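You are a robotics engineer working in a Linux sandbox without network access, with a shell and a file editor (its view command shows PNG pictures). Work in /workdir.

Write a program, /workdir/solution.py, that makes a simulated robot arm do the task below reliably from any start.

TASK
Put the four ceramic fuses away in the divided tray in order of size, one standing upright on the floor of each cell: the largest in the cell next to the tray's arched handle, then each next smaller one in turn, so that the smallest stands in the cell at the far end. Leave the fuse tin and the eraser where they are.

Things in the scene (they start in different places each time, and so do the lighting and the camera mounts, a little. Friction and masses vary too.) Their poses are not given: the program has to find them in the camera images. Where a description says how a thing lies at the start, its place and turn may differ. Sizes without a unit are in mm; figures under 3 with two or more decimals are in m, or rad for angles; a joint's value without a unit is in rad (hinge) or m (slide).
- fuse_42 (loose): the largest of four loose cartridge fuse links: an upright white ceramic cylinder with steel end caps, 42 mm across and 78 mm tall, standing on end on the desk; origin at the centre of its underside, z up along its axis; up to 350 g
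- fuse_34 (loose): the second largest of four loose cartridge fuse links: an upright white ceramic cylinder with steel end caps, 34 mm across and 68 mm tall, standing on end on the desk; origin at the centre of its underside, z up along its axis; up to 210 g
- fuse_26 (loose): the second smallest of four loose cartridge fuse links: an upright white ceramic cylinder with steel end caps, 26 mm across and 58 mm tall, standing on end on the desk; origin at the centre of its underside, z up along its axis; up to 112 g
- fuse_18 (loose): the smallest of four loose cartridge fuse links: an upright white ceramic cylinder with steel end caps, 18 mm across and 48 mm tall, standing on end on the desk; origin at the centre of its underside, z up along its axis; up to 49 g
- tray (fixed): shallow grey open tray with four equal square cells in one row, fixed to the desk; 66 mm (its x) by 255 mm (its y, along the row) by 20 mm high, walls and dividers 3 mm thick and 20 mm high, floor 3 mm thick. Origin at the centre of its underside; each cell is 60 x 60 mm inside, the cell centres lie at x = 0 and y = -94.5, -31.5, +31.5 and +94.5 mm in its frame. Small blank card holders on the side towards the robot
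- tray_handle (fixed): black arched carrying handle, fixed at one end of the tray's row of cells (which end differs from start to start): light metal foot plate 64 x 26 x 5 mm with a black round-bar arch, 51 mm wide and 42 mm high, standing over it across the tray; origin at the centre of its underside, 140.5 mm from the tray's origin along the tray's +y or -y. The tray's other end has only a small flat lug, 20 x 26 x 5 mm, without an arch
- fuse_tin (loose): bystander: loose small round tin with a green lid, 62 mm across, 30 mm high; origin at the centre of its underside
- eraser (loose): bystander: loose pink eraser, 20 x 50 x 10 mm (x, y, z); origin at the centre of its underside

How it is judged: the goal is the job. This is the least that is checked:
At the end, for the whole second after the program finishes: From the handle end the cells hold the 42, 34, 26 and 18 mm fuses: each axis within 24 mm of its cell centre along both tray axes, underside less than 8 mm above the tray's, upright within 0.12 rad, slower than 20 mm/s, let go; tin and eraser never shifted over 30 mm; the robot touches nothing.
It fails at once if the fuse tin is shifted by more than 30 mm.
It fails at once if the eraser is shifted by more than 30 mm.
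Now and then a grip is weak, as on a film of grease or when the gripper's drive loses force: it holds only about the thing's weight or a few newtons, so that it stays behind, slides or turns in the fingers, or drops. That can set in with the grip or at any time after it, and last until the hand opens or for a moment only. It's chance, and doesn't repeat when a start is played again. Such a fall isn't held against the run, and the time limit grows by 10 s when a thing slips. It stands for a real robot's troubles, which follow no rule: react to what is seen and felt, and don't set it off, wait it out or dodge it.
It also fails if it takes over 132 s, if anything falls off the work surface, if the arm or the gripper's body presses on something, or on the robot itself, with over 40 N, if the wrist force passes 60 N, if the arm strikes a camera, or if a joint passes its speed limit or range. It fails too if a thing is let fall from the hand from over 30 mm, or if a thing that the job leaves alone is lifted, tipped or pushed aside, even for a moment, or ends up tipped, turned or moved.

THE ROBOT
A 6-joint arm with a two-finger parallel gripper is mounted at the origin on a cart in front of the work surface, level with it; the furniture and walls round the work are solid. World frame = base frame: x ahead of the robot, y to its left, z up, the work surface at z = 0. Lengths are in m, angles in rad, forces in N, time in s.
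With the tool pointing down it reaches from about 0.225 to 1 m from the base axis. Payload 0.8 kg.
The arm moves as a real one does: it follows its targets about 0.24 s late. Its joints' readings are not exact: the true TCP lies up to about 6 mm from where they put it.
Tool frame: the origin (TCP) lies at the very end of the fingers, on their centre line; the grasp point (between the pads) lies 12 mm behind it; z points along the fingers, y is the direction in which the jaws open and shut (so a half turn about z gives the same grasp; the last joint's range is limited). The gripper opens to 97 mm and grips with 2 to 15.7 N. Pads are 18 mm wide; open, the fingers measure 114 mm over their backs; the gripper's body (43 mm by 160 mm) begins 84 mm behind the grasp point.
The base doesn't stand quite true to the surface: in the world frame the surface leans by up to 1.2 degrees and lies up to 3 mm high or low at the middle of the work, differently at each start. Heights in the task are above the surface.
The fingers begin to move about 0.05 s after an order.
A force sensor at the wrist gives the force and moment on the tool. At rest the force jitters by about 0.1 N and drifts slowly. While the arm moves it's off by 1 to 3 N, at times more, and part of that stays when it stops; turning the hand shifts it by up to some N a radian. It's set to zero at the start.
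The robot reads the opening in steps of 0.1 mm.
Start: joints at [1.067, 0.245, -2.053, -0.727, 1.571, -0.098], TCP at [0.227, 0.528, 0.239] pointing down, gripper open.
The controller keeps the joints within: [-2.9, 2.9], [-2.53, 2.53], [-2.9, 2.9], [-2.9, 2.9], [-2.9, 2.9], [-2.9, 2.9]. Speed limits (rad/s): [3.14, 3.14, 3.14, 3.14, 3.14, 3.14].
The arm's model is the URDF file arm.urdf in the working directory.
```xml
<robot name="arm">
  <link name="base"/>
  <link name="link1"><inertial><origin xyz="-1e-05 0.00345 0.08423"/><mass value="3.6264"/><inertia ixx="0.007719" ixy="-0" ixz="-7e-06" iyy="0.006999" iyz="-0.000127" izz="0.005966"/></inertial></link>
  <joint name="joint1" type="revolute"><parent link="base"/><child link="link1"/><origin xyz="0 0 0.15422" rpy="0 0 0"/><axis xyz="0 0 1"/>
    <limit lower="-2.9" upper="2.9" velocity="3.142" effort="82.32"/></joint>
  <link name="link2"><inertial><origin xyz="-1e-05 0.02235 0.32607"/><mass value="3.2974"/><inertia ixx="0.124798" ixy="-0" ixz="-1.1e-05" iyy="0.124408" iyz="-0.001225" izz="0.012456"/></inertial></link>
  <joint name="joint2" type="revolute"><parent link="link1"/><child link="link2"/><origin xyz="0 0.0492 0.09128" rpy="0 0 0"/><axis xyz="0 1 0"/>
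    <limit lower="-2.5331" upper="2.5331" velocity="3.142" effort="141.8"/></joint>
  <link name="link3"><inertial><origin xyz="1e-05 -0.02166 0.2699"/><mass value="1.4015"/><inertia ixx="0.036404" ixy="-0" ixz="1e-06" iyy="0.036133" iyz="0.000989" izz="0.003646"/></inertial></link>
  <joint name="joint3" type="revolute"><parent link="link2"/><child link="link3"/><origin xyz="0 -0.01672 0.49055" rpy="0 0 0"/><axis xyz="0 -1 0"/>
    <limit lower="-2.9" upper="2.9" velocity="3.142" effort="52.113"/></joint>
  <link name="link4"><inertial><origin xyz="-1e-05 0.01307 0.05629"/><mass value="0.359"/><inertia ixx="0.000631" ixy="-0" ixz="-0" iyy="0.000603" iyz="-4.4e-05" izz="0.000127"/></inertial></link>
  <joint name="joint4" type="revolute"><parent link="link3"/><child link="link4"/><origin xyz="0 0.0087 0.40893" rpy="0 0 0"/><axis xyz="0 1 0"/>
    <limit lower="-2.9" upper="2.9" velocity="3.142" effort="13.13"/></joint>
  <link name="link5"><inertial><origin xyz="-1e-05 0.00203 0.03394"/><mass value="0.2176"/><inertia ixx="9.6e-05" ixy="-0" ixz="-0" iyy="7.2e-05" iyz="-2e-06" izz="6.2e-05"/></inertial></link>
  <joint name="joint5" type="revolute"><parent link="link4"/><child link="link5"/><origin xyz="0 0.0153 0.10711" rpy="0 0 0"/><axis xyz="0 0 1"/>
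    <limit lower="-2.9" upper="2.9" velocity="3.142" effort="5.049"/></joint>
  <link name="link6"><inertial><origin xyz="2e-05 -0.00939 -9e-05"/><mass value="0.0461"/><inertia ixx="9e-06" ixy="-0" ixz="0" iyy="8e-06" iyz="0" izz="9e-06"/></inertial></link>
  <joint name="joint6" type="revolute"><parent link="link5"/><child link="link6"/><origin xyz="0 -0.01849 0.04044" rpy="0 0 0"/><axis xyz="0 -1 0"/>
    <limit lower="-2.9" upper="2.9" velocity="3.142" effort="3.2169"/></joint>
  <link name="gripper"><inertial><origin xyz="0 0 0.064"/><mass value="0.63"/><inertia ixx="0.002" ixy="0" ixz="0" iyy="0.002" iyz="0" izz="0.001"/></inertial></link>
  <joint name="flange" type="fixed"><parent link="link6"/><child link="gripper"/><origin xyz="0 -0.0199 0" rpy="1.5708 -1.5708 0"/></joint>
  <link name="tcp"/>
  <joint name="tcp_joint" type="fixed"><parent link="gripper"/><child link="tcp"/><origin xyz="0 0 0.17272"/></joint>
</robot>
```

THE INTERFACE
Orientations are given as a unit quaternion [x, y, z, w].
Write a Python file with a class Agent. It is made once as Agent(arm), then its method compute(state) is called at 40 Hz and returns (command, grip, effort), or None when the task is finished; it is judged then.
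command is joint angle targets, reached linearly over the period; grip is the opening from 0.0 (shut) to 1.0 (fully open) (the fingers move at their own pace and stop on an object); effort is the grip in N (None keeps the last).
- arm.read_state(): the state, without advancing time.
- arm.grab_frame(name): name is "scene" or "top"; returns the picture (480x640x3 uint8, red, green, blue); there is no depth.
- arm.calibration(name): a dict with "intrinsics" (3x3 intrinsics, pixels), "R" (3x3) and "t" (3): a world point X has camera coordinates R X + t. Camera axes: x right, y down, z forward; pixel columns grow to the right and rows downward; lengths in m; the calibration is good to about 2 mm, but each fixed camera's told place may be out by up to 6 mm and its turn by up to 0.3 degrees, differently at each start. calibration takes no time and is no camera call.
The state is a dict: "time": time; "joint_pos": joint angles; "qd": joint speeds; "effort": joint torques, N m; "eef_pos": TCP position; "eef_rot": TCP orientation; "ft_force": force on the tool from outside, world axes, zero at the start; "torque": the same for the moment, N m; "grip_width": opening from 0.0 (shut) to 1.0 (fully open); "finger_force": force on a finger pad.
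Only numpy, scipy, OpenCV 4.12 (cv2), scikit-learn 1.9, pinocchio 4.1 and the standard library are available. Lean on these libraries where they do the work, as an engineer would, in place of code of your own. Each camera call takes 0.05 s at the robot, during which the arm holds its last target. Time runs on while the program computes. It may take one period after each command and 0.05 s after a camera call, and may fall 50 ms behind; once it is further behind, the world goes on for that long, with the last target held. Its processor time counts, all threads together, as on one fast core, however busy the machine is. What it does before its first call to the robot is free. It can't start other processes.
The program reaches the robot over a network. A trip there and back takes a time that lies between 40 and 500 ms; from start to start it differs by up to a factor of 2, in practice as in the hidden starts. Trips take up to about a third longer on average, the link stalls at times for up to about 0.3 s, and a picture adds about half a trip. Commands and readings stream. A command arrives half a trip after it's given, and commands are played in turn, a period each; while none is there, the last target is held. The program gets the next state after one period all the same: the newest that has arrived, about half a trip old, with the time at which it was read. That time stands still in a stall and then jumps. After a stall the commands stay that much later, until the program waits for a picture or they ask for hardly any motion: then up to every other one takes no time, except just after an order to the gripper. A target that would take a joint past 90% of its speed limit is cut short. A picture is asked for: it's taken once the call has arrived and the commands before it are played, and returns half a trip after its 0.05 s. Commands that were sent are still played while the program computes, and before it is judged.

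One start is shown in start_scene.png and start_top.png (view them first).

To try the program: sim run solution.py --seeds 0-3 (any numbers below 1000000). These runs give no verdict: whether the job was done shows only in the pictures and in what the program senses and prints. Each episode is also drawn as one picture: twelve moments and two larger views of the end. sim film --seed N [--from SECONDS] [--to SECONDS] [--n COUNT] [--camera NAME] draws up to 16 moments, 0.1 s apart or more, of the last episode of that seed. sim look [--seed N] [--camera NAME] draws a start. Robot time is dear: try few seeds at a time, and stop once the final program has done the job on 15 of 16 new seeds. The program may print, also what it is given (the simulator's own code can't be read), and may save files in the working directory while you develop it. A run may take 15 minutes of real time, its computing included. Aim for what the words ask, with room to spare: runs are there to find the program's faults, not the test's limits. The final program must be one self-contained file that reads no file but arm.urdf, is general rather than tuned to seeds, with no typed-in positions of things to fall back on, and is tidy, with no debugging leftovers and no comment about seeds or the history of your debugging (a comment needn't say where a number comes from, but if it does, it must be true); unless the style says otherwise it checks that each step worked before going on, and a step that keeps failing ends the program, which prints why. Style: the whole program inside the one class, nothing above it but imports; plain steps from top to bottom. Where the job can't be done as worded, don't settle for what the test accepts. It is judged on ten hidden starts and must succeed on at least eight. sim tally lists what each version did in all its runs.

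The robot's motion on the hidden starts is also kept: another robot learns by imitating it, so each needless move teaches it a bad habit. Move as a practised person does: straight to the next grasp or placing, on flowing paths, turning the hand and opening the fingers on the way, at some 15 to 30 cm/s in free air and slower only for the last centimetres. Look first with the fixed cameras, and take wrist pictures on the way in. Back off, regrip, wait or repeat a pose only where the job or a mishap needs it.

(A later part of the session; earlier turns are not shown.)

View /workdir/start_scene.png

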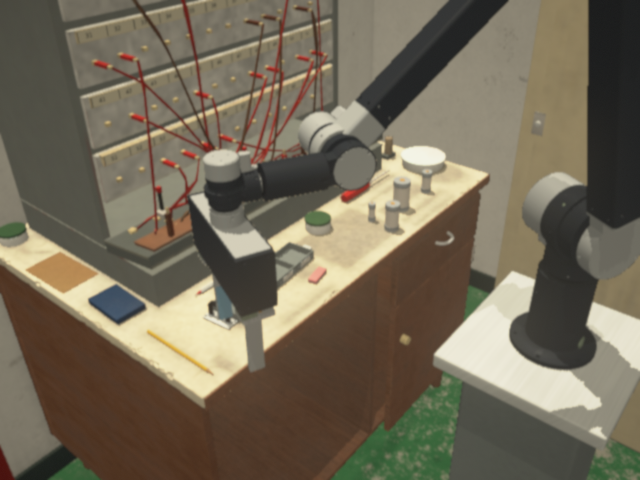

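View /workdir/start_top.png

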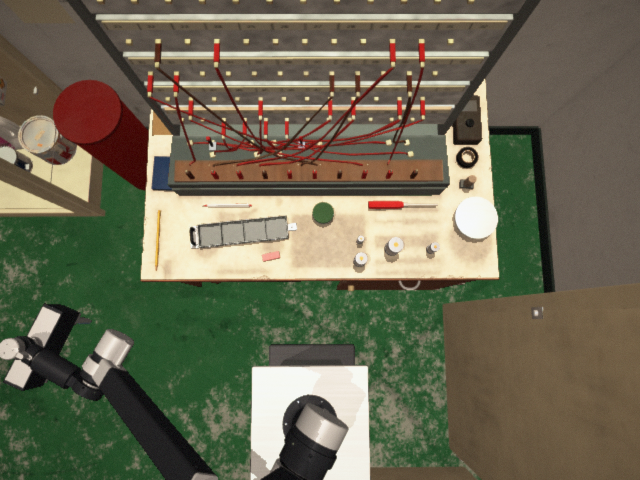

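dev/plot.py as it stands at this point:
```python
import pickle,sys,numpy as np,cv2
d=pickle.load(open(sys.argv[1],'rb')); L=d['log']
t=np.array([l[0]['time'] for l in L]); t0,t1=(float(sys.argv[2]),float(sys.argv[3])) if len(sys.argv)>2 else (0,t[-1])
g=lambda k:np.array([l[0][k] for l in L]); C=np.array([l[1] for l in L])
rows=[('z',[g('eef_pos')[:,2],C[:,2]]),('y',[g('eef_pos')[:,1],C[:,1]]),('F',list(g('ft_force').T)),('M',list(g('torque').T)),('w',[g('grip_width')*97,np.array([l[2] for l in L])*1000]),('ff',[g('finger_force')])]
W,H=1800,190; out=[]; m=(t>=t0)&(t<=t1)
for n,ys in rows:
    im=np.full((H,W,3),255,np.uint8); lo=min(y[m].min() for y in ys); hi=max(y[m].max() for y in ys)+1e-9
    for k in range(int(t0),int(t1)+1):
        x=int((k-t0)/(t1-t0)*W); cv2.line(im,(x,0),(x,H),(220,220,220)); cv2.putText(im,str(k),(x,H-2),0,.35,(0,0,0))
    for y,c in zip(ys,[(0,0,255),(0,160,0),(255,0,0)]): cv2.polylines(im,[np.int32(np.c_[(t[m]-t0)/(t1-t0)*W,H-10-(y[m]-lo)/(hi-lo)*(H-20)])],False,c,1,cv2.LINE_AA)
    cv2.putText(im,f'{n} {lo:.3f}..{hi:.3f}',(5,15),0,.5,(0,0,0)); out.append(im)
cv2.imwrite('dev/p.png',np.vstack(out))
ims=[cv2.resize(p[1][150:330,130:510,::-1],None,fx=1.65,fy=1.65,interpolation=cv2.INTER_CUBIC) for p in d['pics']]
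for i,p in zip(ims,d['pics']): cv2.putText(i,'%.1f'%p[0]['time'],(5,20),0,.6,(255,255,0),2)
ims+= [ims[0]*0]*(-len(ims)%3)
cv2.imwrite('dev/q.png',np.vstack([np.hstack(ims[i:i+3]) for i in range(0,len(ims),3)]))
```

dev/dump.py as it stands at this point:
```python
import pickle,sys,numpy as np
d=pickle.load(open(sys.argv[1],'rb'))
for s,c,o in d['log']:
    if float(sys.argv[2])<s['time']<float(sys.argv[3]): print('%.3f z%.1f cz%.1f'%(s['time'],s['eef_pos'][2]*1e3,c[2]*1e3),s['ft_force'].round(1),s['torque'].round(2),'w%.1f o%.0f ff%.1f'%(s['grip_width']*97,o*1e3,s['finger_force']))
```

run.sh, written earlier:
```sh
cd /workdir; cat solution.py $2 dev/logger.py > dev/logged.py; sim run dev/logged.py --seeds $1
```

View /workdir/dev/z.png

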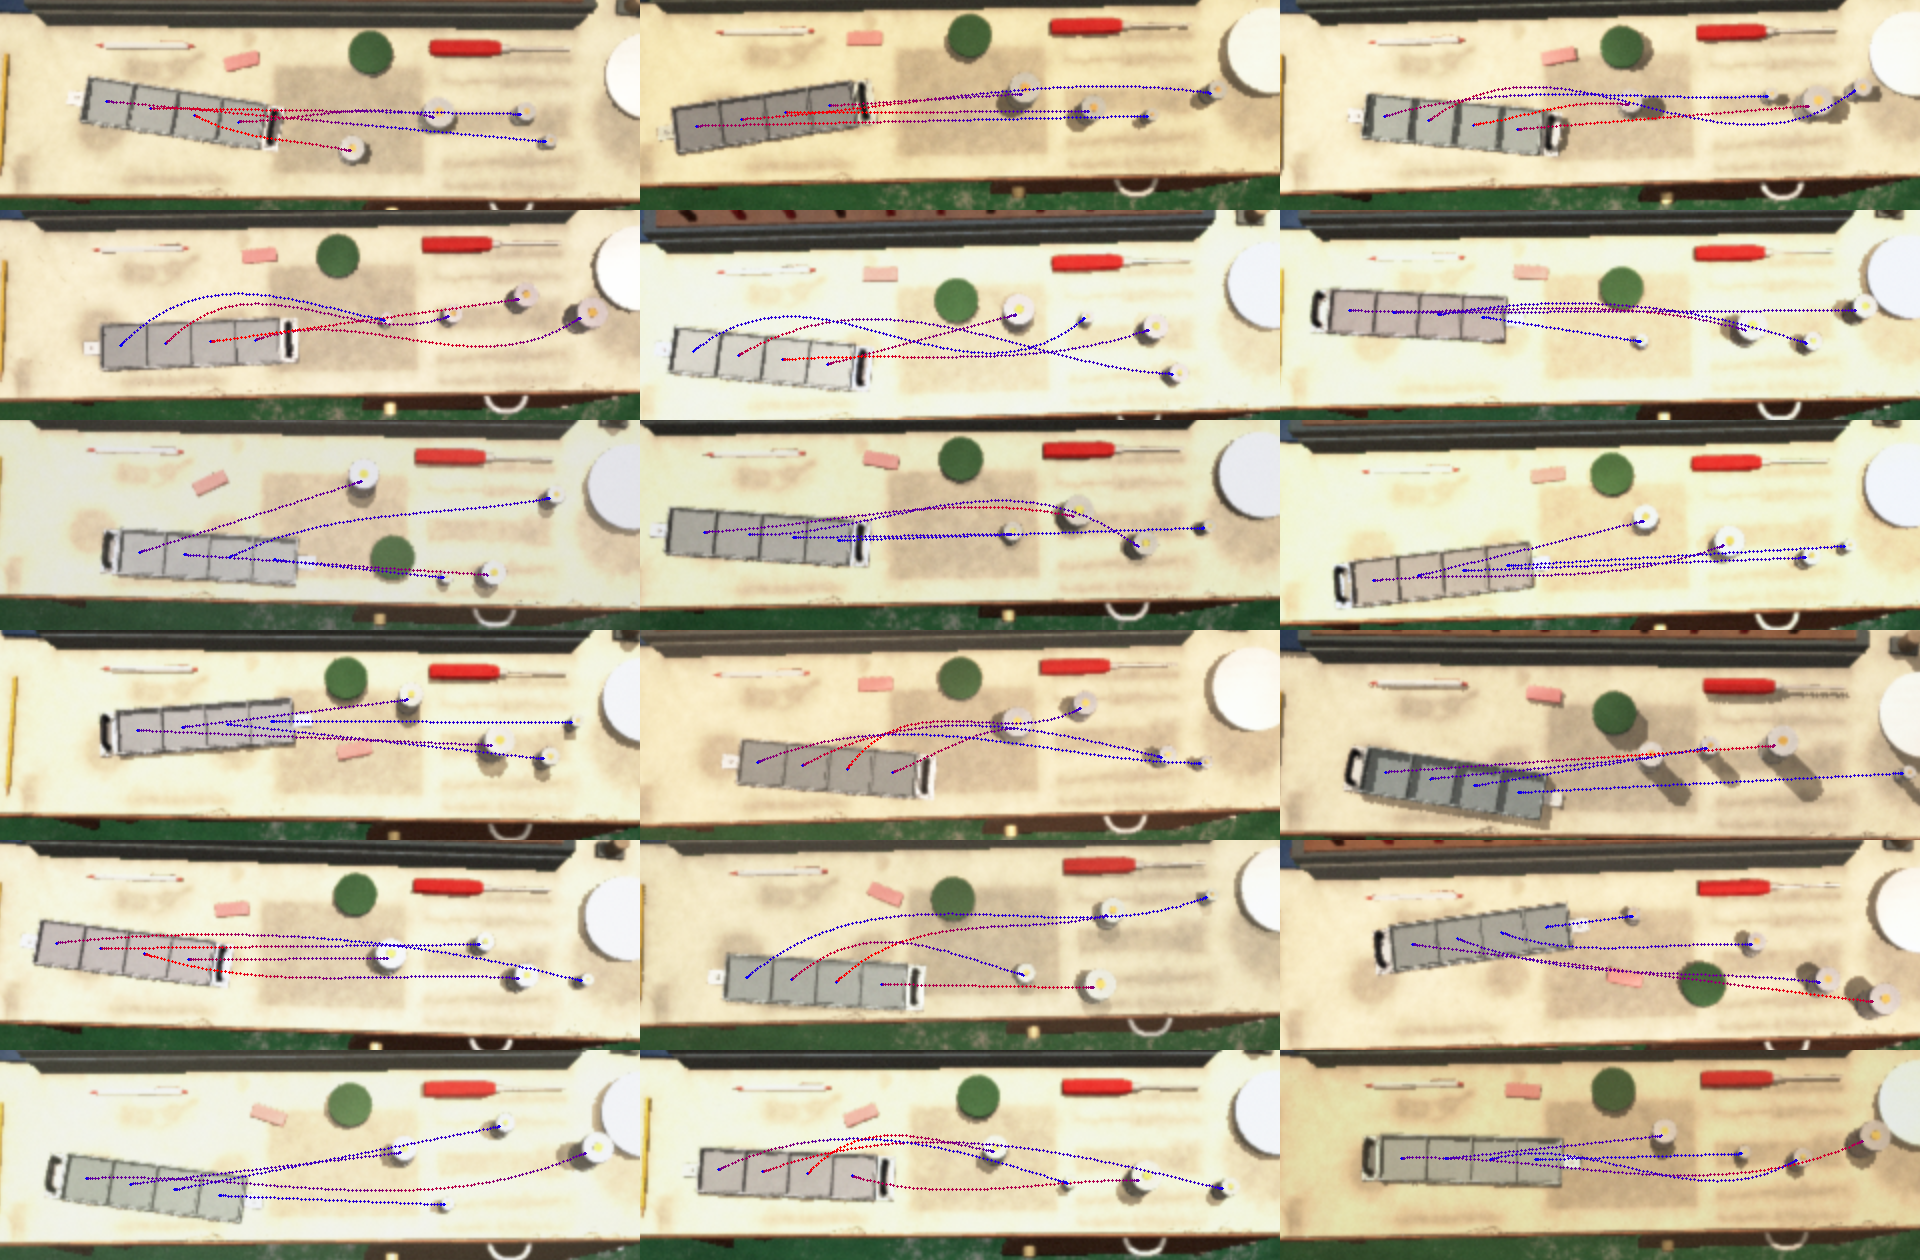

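```bash
cd /workdir; time bash dev/run.sh 2-7
```

```text
seed 2: ran (36.18 s, 0.19 s of it while the program computed)
  peaks (forces smoothed over 0.04 s; joint_speed as a share of its limit): {'wrist_N': 34.71, 'joint_speed': 0.23}
  printed:
    cap [ 0.49  -0.318  0.344] [ 3.  -1.5  0. ] 17.0 [-0. -0. -0.] [-0.03  0.08  0.05 -0.04  0.   -0.02]
    cap [ 0.49  -0.323  0.29 ] [ 3.5 -2.5  0. ] 18.0 [ 3.  -1.5 -0. ] [ 0.    0.01 -0.   -0.02 -0.   -0.  ]
    cap [0.467 0.092 0.327] [ 7.5 -0.5  0. ] 21.0 [ 3.2 -1.9 -0. ] [ 0.    0.09  0.   -0.08 -0.    0.01]
    contact 10.0917 True 0.0059
    cap [ 0.497 -0.068  0.282] [ 5.5 -2.   0. ] 23.0 [ 5.7 -1.1 -0. ] [-0.    0.02 -0.   -0.02  0.    0.  ]
    contact 15.95 True 0.004
    cap [ 0.51  -0.388  0.275] [ 4.  -3.5  0. ] 17.0 [ 2.7 -2.3 -0. ] [-0.    0.01  0.   -0.03 -0.03  0.  ]
    contact 24.6333 True 0.0088
    cap [ 0.504 -0.264  0.27 ] [ 4.5 -2.5  0. ] 22.0 [ 4.2 -2.3 -0. ] [-0.    0.01 -0.   -0.02 -0.    0.  ]
    contact 32.7083 True 0.0083
    {0: array([0.0031, 0.0016, 0.036 ]), 1: array([0.0033, 0.002 , 0.031 ]), 2: array([0.0045, 0.0015, 0.026 ]), 3: array([0.0044, 0.003 , 0.021 ])}
    All four fuses stand in their cells.
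    saved /workdir/dev/log_80332.pkl
seed 3: ran (35.63 s, 0.17 s of it while the program computed)
  peaks (forces smoothed over 0.04 s; joint_speed as a share of its limit): {'wrist_N': 34.75, 'joint_speed': 0.33}
  printed:
    cap [ 0.488 -0.391  0.342] [ 2.5 -8.   0. ] 12.0 [-0. -0. -0.] [-0.02  0.05  0.05 -0.01  0.    0.01]
    cap [ 0.487 -0.388  0.29 ] [ 2. -9.  0.] 13.0 [ 2.5 -8.  -0. ] [ 0.    0.01 -0.   -0.01  0.    0.  ]
    cap [0.462 0.071 0.332] [ 2.5 -6.5  0. ] 17.0 [ 2.2 -8.6 -0. ] [ 0.01  0.14 -0.02 -0.13  0.    0.02]
    contact 10.4917 True 0.0024
    cap [ 0.515 -0.301  0.282] [ 0.5 -8.   0. ] 17.0 [ 2.3 -8.1 -0. ] [-0.    0.01  0.   -0.01 -0.01 -0.  ]
    contact 18.3167 True 0.0018
    cap [ 0.493 -0.201  0.276] [ 0.5 -7.   0. ] 20.0 [ 1.9 -7.7 -0. ] [-0.01  0.03  0.01 -0.02 -0.   -0.  ]
    contact 25.6417 True 0.0029
    cap [ 0.489 -0.111  0.27 ] [ 1. -7.  0.] 20.0 [ 1.7 -7.1 -0. ] [-0.01  0.02  0.   -0.01 -0.   -0.  ]
    contact 32.2583 True 0.0025
    {0: array([ 0.0031, -0.0032,  0.036 ]), 1: array([ 0.0033, -0.0022,  0.031 ]), 2: array([ 0.0051, -0.0004,  0.026 ]), 3: array([0.0037, 0.0007, 0.021 ])}
    All four fuses stand in their cells.
    saved /workdir/dev/log_72432.pkl
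seed 4: ran (38.98 s, 0.2 s of it while the program computed)
  peaks (forces smoothed over 0.04 s; joint_speed as a share of its limit): {'wrist_N': 31.01, 'joint_speed': 0.2}
  printed:
    cap [ 0.518 -0.11   0.344] [-6.  1.  0.] 20.0 [-0. -0. -0.] [-0.03  0.08  0.04 -0.05 -0.   -0.01]
    cap [ 0.527 -0.116  0.29 ] [-6.  -1.5  0. ] 19.0 [-6.  1. -0.] [ 0.01  0.01 -0.   -0.03  0.04  0.  ]
    cap [0.466 0.148 0.328] [-1.  -1.5  0. ] 22.0 [-6.  0. -0.] [ 0.    0.08 -0.01 -0.09  0.    0.  ]
    contact 8.9917 True 0.0005
    cap [ 0.503 -0.299  0.282] [-7.5  0.   0. ] 16.0 [-8.5  0.4 -0. ] [ 0.  0. -0. -0.  0.  0.]
    contact 17.4167 True -0.0011
    cap [ 0.439 -0.328  0.275] [-7.5  0.5  0. ] 16.0 [-7.9  0.2 -0. ] [ 0.    0.01  0.   -0.03  0.   -0.  ]
    contact 26.5917 True -0.0018
    cap [ 0.52 -0.21  0.27] [-6.5 -1.   0. ] 18.0 [-6.7 -0.1 -0. ] [-0.    0.01  0.   -0.01  0.   -0.  ]
    contact 35.225 True -0.0007
    {0: array([0.0026, 0.0018, 0.036 ]), 1: array([0.0015, 0.0018, 0.031 ]), 2: array([0.0014, 0.0023, 0.026 ]), 3: array([0.0028, 0.0037, 0.021 ])}
    All four fuses stand in their cells.
    saved /workdir/dev/log_58230.pkl
seed 5: ran (47.24 s, 0.23 s of it while the program computed)
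  peaks (forces smoothed over 0.04 s; joint_speed as a share of its limit): {'wrist_N': 29.44, 'joint_speed': 0.37}
  printed:
    cap [ 0.48  -0.231  0.344] [-2.  -0.5  0. ] 16.0 [-0. -0. -0.] [-0.04  0.09  0.05 -0.04 -0.   -0.01]
    cap [ 0.484 -0.238  0.29 ] [-2.  -2.5  0. ] 16.0 [-2.  -0.5 -0. ] [-0.01  0.01 -0.    0.01  0.03  0.01]
    cap [0.526 0.325 0.325] [ 3.  -5.5  0. ] 15.0 [-2.  -1.1 -0. ] [ 0.02  0.06  0.02 -0.05  0.    0.01]
    contact 10.0583 True 0.0109
    cap [ 0.511 -0.394  0.282] [-4. -3.  0.] 14.0 [-3.3 -0.5 -0. ] [-0.    0.01  0.   -0.02  0.16 -0.01]
    contact 18.9833 True 0.0121
    cap [ 0.465 -0.321  0.275] [-2.5 -1.5  0. ] 18.0 [-2.9 -1.8 -0. ] [-0.    0.01  0.01 -0.04 -0.08 -0.01]
    contact 26.8583 True 0.01
    cap [ 0.471 -0.084  0.271] [-0.5 -3.   0. ] 21.0 [-0.7 -2.9 -0. ] [-0.01  0.03 -0.   -0.03 -0.   -0.  ]
    The fuse slipped out of the fingers.
    {0: array([0.007 , 0.0084, 0.036 ]), 1: array([0.0072, 0.0029, 0.031 ]), 2: array([0.0064, 0.0028, 0.026 ]), 3: array([-0.0408, -0.2258,  0.021 ])}
    cap [0.528 0.341 0.29 ] [ 2.  -5.5  0. ] 15.0 [ 3.1 -5.2 -0. ] [ 0.    0.01 -0.01 -0.03  0.    0.  ]
    contact 37.6583 True -0.0022
    cap [ 0.471 -0.085  0.273] [ 0.  -3.5  0. ] 22.0 [-0.8 -2.9 -0. ] [ 0.    0.04 -0.01 -0.04 -0.    0.  ]
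    contact 43.825 True 0.0063
    {0: array([0.0045, 0.0018, 0.036 ]), 1: array([0.0071, 0.0029, 0.031 ]), 2: array([0.0064, 0.0028, 0.026 ]), 3: array([0.0043, 0.0024, 0.021 ])}
    All four fuses stand in their cells.
    saved /workdir/dev/log_63488.pkl
seed 6: ran (34.03 s, 0.16 s of it while the program computed)
  peaks (forces smoothed over 0.04 s; joint_speed as a share of its limit): {'wrist_N': 35.13, 'joint_speed': 0.26}
  printed:
    cap [ 0.559 -0.089  0.346] [ 1.5 -3.5  0. ] 22.0 [-0. -0. -0.] [-0.04  0.11  0.05 -0.05 -0.   -0.01]
    cap [ 0.562 -0.092  0.29 ] [ 1.5 -5.   0. ] 24.0 [ 1.5 -3.5 -0. ] [ 0.01  0.01 -0.   -0.02 -0.01  0.  ]
    cap [0.451 0.219 0.326] [ 3. -4.  0.] 23.0 [ 1.5 -4.1 -0. ] [ 0.02  0.07 -0.   -0.06 -0.    0.  ]
    contact 8.8917 True 0.0031
    cap [ 0.431 -0.271  0.282] [ 1. -5.  0.] 19.0 [ 1.  -4.3 -0. ] [-0.    0.01  0.   -0.01  0.   -0.  ]
    contact 16.7917 True 0.0017
    cap [ 0.544 -0.36   0.275] [ 0.5 -4.5  0. ] 16.0 [ 0.5 -4.8 -0. ] [ 0.    0.01 -0.01 -0.03 -0.04 -0.  ]
    contact 24.6667 True 0.003
    cap [ 0.425 -0.209  0.271] [ 1.  -4.5  0. ] 20.0 [ 1.2 -4.7 -0. ] [-0.    0.03  0.01 -0.03  0.   -0.  ]
    contact 30.675 True 0.0014
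    {0: array([0.0028, 0.0031, 0.036 ]), 1: array([0.0061, 0.0031, 0.031 ]), 2: array([0.0032, 0.0016, 0.026 ]), 3: array([0.0023, 0.0008, 0.021 ])}
    All four fuses stand in their cells.
    saved /workdir/dev/log_46962.pkl
seed 7: ran (36.58 s, 0.17 s of it while the program computed)
  peaks (forces smoothed over 0.04 s; joint_speed as a share of its limit): {'wrist_N': 33.09, 'joint_speed': 0.22}
  printed:
    cap [ 0.503 -0.201  0.345] [ 1.  -2.5  0. ] 19.0 [-0. -0. -0.] [-0.05  0.11  0.06 -0.05  0.   -0.01]
    cap [ 0.505 -0.207  0.29 ] [ 1.5 -2.5  0. ] 19.0 [ 1.  -2.5 -0. ] [ 0.01  0.01 -0.    0.   -0.08  0.02]
    cap [0.478 0.138 0.327] [ 3.  -2.5  0. ] 20.0 [ 1.2 -2.5 -0. ] [ 0.    0.07 -0.01 -0.07  0.   -0.  ]
    contact 9.2833 True 0.0059
    cap [ 0.462 -0.295  0.283] [ 0.5 -3.   0. ] 16.0 [ 0.9 -2.5 -0. ] [-0.    0.02 -0.   -0.03  0.    0.  ]
    contact 17.2083 True 0.0089
    cap [ 0.481 -0.117  0.275] [ 1.5 -3.   0. ] 19.0 [ 1.6 -2.6 -0. ] [-0.01  0.01  0.   -0.02 -0.03  0.  ]
    contact 24.0667 True 0.0072
    cap [ 0.487 -0.387  0.271] [ 0.5 -3.5  0. ] 14.0 [ 0.2 -2.8 -0. ] [ 0.    0.04 -0.    0.    0.   -0.  ]
    contact 33.25 True 0.0118
    {0: array([0.0033, 0.0022, 0.036 ]), 1: array([0.0034, 0.0022, 0.031 ]), 2: array([0.0035, 0.0043, 0.026 ]), 3: array([0.0034, 0.0051, 0.021 ])}
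    All four fuses stand in their cells.
    saved /workdir/dev/log_86965.pkl
seed 2 drawn, picture: /workdir/pics/film_14_2.png
seed 3 drawn, picture: /workdir/pics/film_14_3.png
seed 4 drawn, picture: /workdir/pics/film_14_4.png
seed 5 drawn, picture: /workdir/pics/film_14_5.png
seed 6 drawn, picture: /workdir/pics/film_14_6.png
seed 7 drawn, picture: /workdir/pics/film_14_7.png
6 run

real	1m46.097s
user	0m0.052s
sys	0m0.024s
```

```bash
cd /workdir; python dev/plot.py dev/log_63488.pkl; python dev/dump.py dev/log_46962.pkl 16.3 17.4;python dev/dump.py dev/log_63488.pkl 29.5 31.5
```

View /workdir/dev/p.png

View /workdir/dev/q.png

```text
16.308 z50.8 cz36.3 [-0.1 -0.4 -1.8] [-0.01  0.01 -0.01] w33.8 o0 ff15.7
16.317 z50.4 cz35.8 [ 0.1 -0.4 -1.8] [-0. -0. -0.] w33.8 o0 ff15.7
16.342 z49.4 cz35.3 [-0.1 -0.2 -1.7] [-0.01  0.    0.  ] w33.8 o0 ff15.7
16.367 z48.4 cz34.8 [ 0.  -0.1 -1.4] [-0.01  0.   -0.01] w33.8 o0 ff15.7
16.392 z47.6 cz34.3 [ 0.1 -0.3 -1.3] [-0.  0. -0.] w33.8 o0 ff15.7
16.433 z46.4 cz33.8 [ 0.2  0.1 -1.4] [-0.   -0.01 -0.01] w33.8 o0 ff15.7
16.458 z45.8 cz33.3 [ 0.1  0.  -1.2] [-0.01 -0.01  0.  ] w33.8 o0 ff15.7
16.483 z45.2 cz32.8 [ 0.1  0.1 -1.2] [-0.01 -0.   -0.  ] w33.8 o0 ff15.7
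16.517 z44.4 cz32.3 [ 0.1  0.  -1.1] [-0.01 -0.01  0.  ] w33.8 o0 ff15.7
16.542 z43.8 cz31.8 [ 0.1 -0.2 -1.2] [ 0.   -0.01 -0.  ] w33.8 o0 ff15.7
16.567 z43.3 cz31.3 [ 0.4 -0.1 -1.3] [0. 0. 0.] w33.8 o0 ff15.7
16.592 z42.7 cz30.8 [ 0.2  0.1 -1.5] [0.   0.   0.01] w33.8 o0 ff15.7
16.617 z42.2 cz30.3 [ 0.  -0.2 -1.5] [ 0. -0. -0.] w33.8 o0 ff15.7
16.642 z41.7 cz29.8 [ 0.3 -0.4 -1.2] [-0.   -0.    0.01] w33.8 o0 ff15.7
16.650 z41.5 cz29.3 [ 0.4 -0.4 -1.2] [ 0.   -0.    0.01] w33.8 o0 ff15.7
16.667 z41.2 cz28.8 [ 0.3 -0.2 -1.2] [-0.01 -0.    0.  ] w33.8 o0 ff15.7
16.692 z40.6 cz28.3 [ 0.3 -0.2 -1.4] [-0.01 -0.    0.01] w33.8 o0 ff15.7
16.717 z40.1 cz27.8 [ 0.3 -0.3 -1.1] [-0.01 -0.01 -0.  ] w33.8 o0 ff15.7
16.767 z39.0 cz27.3 [ 0.1 -0.3 -1.6] [-0.02  0.01  0.01] w33.8 o0 ff15.7
16.792 z38.7 cz38.7 [-2.1 -1.5  7.6] [-0.14  0.42  0.01] w33.8 o46 ff15.7
16.808 z38.7 cz38.7 [-1.7 -0.5  9.5] [-0.03  0.43  0.01] w33.8 o46 ff15.7
16.842 z38.7 cz38.7 [-2.3 -0.5 12.6] [0.03 0.6  0.01] w33.8 o46 ff15.7
16.867 z38.6 cz38.7 [-2.9 -0.5 15.4] [0.03 0.73 0.02] w33.8 o46 ff15.7
16.892 z38.6 cz38.7 [-3.2 -0.5 17.8] [0.05 0.84 0.02] w33.9 o46 ff15.8
16.917 z38.6 cz38.8 [-3.7 -0.8 20.6] [0.05 0.95 0.03] w33.9 o46 ff15.8
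16.942 z38.6 cz39.1 [-4.2 -1.  23.3] [0.05 1.06 0.02] w33.9 o46 ff15.8
16.967 z38.5 cz39.8 [-4.5 -1.4 24.9] [0.01 1.13 0.02] w33.9 o46 ff15.8
16.983 z38.5 cz40.8 [-4.8 -1.5 26. ] [-0.01  1.15  0.02] w33.9 o46 ff15.8
17.008 z38.4 cz42.3 [-5.6 -1.9 29.4] [-0.03  1.27  0.03] w33.9 o46 ff15.8
17.033 z38.4 cz44.3 [-5.9 -2.1 31.9] [-0.05  1.35  0.02] w33.9 o46 ff15.8
17.050 z38.3 cz46.8 [-6.5 -1.9 33.5] [-0.04  1.39  0.03] w33.9 o46 ff15.8
17.050 z38.3 cz49.6 [-6.5 -1.9 33.5] [-0.04  1.39  0.03] w33.9 o46 ff15.8
17.050 z38.3 cz52.8 [-6.5 -1.9 33.5] [-0.04  1.39  0.03] w33.9 o46 ff15.8
17.050 z38.3 cz56.2 [-6.5 -1.9 33.5] [-0.04  1.39  0.03] w33.9 o46 ff15.8
17.050 z38.3 cz59.7 [-6.5 -1.9 33.5] [-0.04  1.39  0.03] w33.9 o46 ff15.8
17.050 z38.3 cz63.2 [-6.5 -1.9 33.5] [-0.04  1.39  0.03] w33.9 o46 ff15.8
17.217 z34.3 cz66.7 [ 0.9  0.4 -0.4] [ 0.04 -0.07 -0.  ] w38.1 o46 ff0.0
17.233 z33.9 cz70.2 [-1.4 -0.7 -1.1] [-0.05  0.1   0.  ] w40.0 o46 ff0.0
17.258 z33.8 cz73.7 [0.9 0.5 1. ] [ 0.03 -0.07 -0.01] w42.3 o46 ff0.0
17.283 z33.3 cz77.2 [-0.9 -0.1 -0.2] [-0.01  0.04  0.  ] w43.8 o46 ff0.0
17.308 z33.0 cz80.7 [ 0.1  0.1 -0. ] [-0.02 -0.01  0.  ] w44.6 o46 ff0.0
17.333 z32.8 cz84.2 [-0.4  0.4 -0.5] [ 0.02  0.01 -0.  ] w45.1 o46 ff0.0
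17.350 z32.9 cz87.7 [-0.   0.1 -0.3] [-0.01 -0.01  0.01] w45.2 o46 ff0.0
17.375 z33.2 cz91.2 [-0.2  0.4 -0.2] [0.01 0.   0.01] w45.4 o46 ff0.0
29.508 z34.9 cz22.0 [ 0.6  0.4 -0.1] [-0.01 -0.02 -0.01] w44.0 o0 ff0.0
29.550 z31.7 cz22.0 [ 0.7 -0.2 -0.3] [-0.   -0.01 -0.02] w44.0 o0 ff0.0
29.817 z23.7 cz22.0 [0.1 0.7 1.6] [ 0.12  0.01 -0.  ] w17.7 o0 ff15.9
29.825 z23.7 cz22.0 [-0.5  0.   3.2] [ 0.08  0.09 -0.01] w17.6 o0 ff15.7
29.850 z23.7 cz22.0 [-0.3 -0.2  4.3] [ 0.09  0.11 -0.  ] w17.6 o0 ff15.7
29.900 z23.6 cz22.0 [-0.6  0.   6. ] [ 0.1   0.14 -0.01] w17.6 o0 ff15.7
29.900 z23.6 cz22.0 [-0.6  0.   6. ] [ 0.1   0.14 -0.01] w17.6 o0 ff15.7
29.917 z23.6 cz22.1 [-0.6  0.1  6.4] [ 0.11  0.14 -0.  ] w17.6 o0 ff15.7
29.967 z23.6 cz22.5 [-0.5  0.1  6.9] [ 0.11  0.16 -0.01] w17.6 o0 ff15.7
29.983 z23.6 cz23.1 [-0.6  0.2  7.2] [ 0.13  0.16 -0.01] w17.6 o0 ff15.7
30.000 z23.6 cz24.1 [-0.6  0.2  7.3] [ 0.13  0.16 -0.01] w17.6 o0 ff15.7
30.025 z23.4 cz25.6 [-0.1 -0.2  0.2] [ 0.04 -0.   -0.01] w17.8 o0 ff8.8
30.067 z23.1 cz27.6 [ 0.1 -0.3  0.2] [ 0.01  0.   -0.01] w18.0 o0 ff2.1
30.092 z22.9 cz30.1 [ 0.6 -0.   0.4] [ 0.   -0.05 -0.01] w18.0 o0 ff1.3
30.125 z22.7 cz33.0 [ 0.2  0.  -0.1] [ 0.01 -0.02 -0.01] w18.0 o0 ff1.1
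30.150 z22.6 cz36.1 [ 0.4 -0.2  0.2] [ 0.01 -0.03 -0.  ] w18.0 o0 ff1.1
30.167 z22.5 cz39.5 [ 0.3 -0.2 -0. ] [ 0.02 -0.02 -0.01] w18.0 o0 ff1.0
30.192 z22.5 cz43.0 [ 0.5 -0.1  0.1] [ 0.01 -0.04 -0.02] w18.0 o0 ff1.0
30.225 z22.5 cz46.5 [ 0.5 -0.1  0.2] [-0.   -0.03 -0.01] w18.0 o0 ff1.0
30.242 z22.4 cz50.0 [ 0.4 -0.2  0.1] [ 0.   -0.04 -0.01] w18.0 o0 ff1.0
30.258 z22.4 cz53.5 [ 0.6 -0.2  0.5] [-0.   -0.04 -0.01] w18.0 o0 ff1.0
30.283 z22.2 cz57.0 [ 0.6 -0.2  0.6] [-0.   -0.04 -0.01] w18.0 o0 ff1.0
30.308 z21.9 cz60.3 [ 0.6 -0.3  0.3] [-0.01 -0.06 -0.02] w18.0 o0 ff1.0
30.342 z21.7 cz63.5 [ 0.5 -0.1 -0.5] [-0.01 -0.04 -0.01] w18.0 o0 ff1.0
30.367 z22.1 cz66.3 [ 0.2  0.2 -0.6] [-0.   -0.03 -0.02] w18.0 o0 ff1.0
30.383 z22.7 cz68.7 [ 0.2 -0.  -0.7] [-0.01 -0.03 -0.02] w18.0 o0 ff1.0
30.408 z24.1 cz70.6 [-0.1 -0.  -0.6] [-0.01 -0.03 -0.02] w18.0 o0 ff1.0
30.450 z27.5 cz72.0 [ 0.1 -0.1 -0.4] [-0.01 -0.03 -0.02] w18.0 o0 ff1.0
30.475 z30.1 cz73.0 [ 0.2 -0.2 -0.4] [-0.02 -0.03 -0.02] w18.0 o0 ff1.0
30.500 z33.1 cz73.6 [ 0.2 -0.3 -0.2] [-0.03 -0.03 -0.02] w18.0 o0 ff1.0
30.517 z35.1 cz73.9 [ 0.1 -0.  -0.4] [-0.02 -0.03 -0.01] w18.0 o0 ff1.0
30.542 z38.2 cz74.0 [ 0.6 -0.   0.1] [-0.03 -0.03 -0.01] w18.0 o0 ff1.0
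30.542 z38.2 cz74.0 [ 0.6 -0.   0.1] [-0.03 -0.03 -0.01] w18.0 o0 ff1.0
30.542 z38.2 cz74.0 [ 0.6 -0.   0.1] [-0.03 -0.03 -0.01] w18.0 o0 ff1.0
30.542 z38.2 cz74.0 [ 0.6 -0.   0.1] [-0.03 -0.03 -0.01] w18.0 o0 ff1.0
30.542 z38.2 cz74.0 [ 0.6 -0.   0.1] [-0.03 -0.03 -0.01] w18.0 o0 ff1.0
30.667 z53.5 cz74.0 [ 0.5 -0.1  0.5] [-0.06 -0.02 -0.02] w6.4 o0 ff0.0
30.692 z56.1 cz74.1 [ 0.5 -0.3  0.5] [-0.06 -0.02 -0.  ] w3.7 o0 ff0.0
30.717 z58.6 cz74.5 [ 0.9 -0.3  0.6] [-0.05 -0.02 -0.02] w2.2 o0 ff0.0
30.742 z60.8 cz75.1 [ 1.  -0.2  0.4] [-0.03 -0.02 -0.01] w1.3 o0 ff0.0
30.767 z62.7 cz76.1 [0.9 0.1 0.4] [-0.02 -0.03 -0.01] w0.7 o0 ff0.0
30.792 z64.4 cz77.6 [ 0.5 -0.4  0.4] [-0.03 -0.02 -0.  ] w0.5 o0 ff0.0
30.800 z64.9 cz79.6 [ 0.4 -0.5  0.9] [-0.03 -0.01 -0.01] w0.5 o0 ff0.0
30.825 z66.2 cz82.1 [ 0.6 -1.   0.7] [-0.06 -0.02 -0.02] w0.5 o0 ff0.0
30.850 z67.2 cz85.0 [ 0.5 -0.8  0.5] [-0.05 -0.02 -0.01] w0.5 o0 ff0.0
30.875 z68.1 cz88.1 [ 0.3 -0.8  0.6] [-0.05 -0.02 -0.02] w0.5 o0 ff0.0
30.917 z69.2 cz91.5 [-0.1 -0.7  0.1] [-0.06 -0.01 -0.01] w0.5 o0 ff0.0
30.950 z70.0 cz95.0 [-0.  -0.6  0.2] [-0.02 -0.02 -0.01] w0.5 o0 ff0.0
30.967 z70.3 cz98.5 [ 0.1 -0.2  0.4] [-0.   -0.02 -0.01] w0.5 o0 ff0.0
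30.992 z70.8 cz102.0 [-0.  -0.2  0.3] [ 0.   -0.03 -0.01] w0.5 o0 ff0.0
31.017 z71.3 cz105.5 [ 0.7 -0.2  0.4] [ 0.01 -0.03 -0.01] w0.5 o0 ff0.0
31.042 z71.8 cz108.9 [0.3 0.  0.1] [ 0.01 -0.03 -0.01] w0.5 o0 ff0.0
31.067 z72.3 cz112.1 [ 0.3 -0.1  0.3] [ 0.02 -0.05 -0.01] w0.5 o0 ff0.0
31.092 z72.9 cz115.3 [ 0.4  0.2 -0.1] [-0.   -0.02  0.  ] w0.5 o0 ff0.0
31.092 z72.9 cz118.2 [ 0.4  0.2 -0.1] [-0.   -0.02  0.  ] w0.5 o0 ff0.0
31.117 z73.7 cz120.9 [ 0.1 -0.2 -0. ] [ 0.   -0.02 -0.  ] w0.5 o0 ff0.0
31.167 z75.9 cz123.4 [ 0.4 -0.3  0.1] [ 0.   -0.03 -0.01] w0.5 o0 ff0.0
31.183 z76.9 cz125.8 [ 0.6 -0.2 -0.4] [-0.   -0.02 -0.  ] w0.5 o0 ff0.0
31.208 z78.7 cz127.9 [ 0.2 -0.6 -0.5] [-0.   -0.03 -0.  ] w0.5 o0 ff0.0
31.242 z81.5 cz130.0 [ 0.2 -0.8 -0.3] [-0.   -0.02 -0.  ] w0.5 o0 ff0.0
31.275 z84.8 cz132.1 [ 0.2 -0.7 -0.5] [-0.02 -0.02 -0.01] w0.5 o0 ff0.0
31.300 z87.5 cz134.1 [ 1.1 -0.7 -0. ] [-0.01 -0.03 -0.01] w0.5 o0 ff0.0
31.325 z90.4 cz136.1 [ 1.3 -0.5  0.1] [ 0.   -0.03 -0.01] w0.5 o0 ff0.0
31.350 z93.4 cz138.1 [ 1.3 -0.3  0.1] [-0.01 -0.04 -0.01] w0.5 o0 ff0.0
31.367 z95.5 cz140.1 [ 1.3 -0.9  0. ] [-0.02 -0.04 -0.01] w0.5 o0 ff0.0
31.392 z98.5 cz142.1 [ 0.9 -0.3 -0.4] [-0.03 -0.04 -0.01] w0.5 o0 ff0.0
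31.417 z101.6 cz144.1 [ 0.3  0.2 -0.6] [-0.02  0.   -0.01] w0.5 o0 ff0.0
31.442 z105.0 cz146.2 [ 0.8 -0.  -0.1] [-0.02 -0.03 -0.01] w0.5 o0 ff0.0
31.467 z108.7 cz148.2 [ 0.8 -0.4 -0.7] [-0.03 -0.04 -0.01] w0.5 o0 ff0.0
31.475 z109.9 cz150.2 [ 1.6 -0.1 -0.3] [-0.02 -0.07 -0.02] w0.5 o0 ff0.0
```

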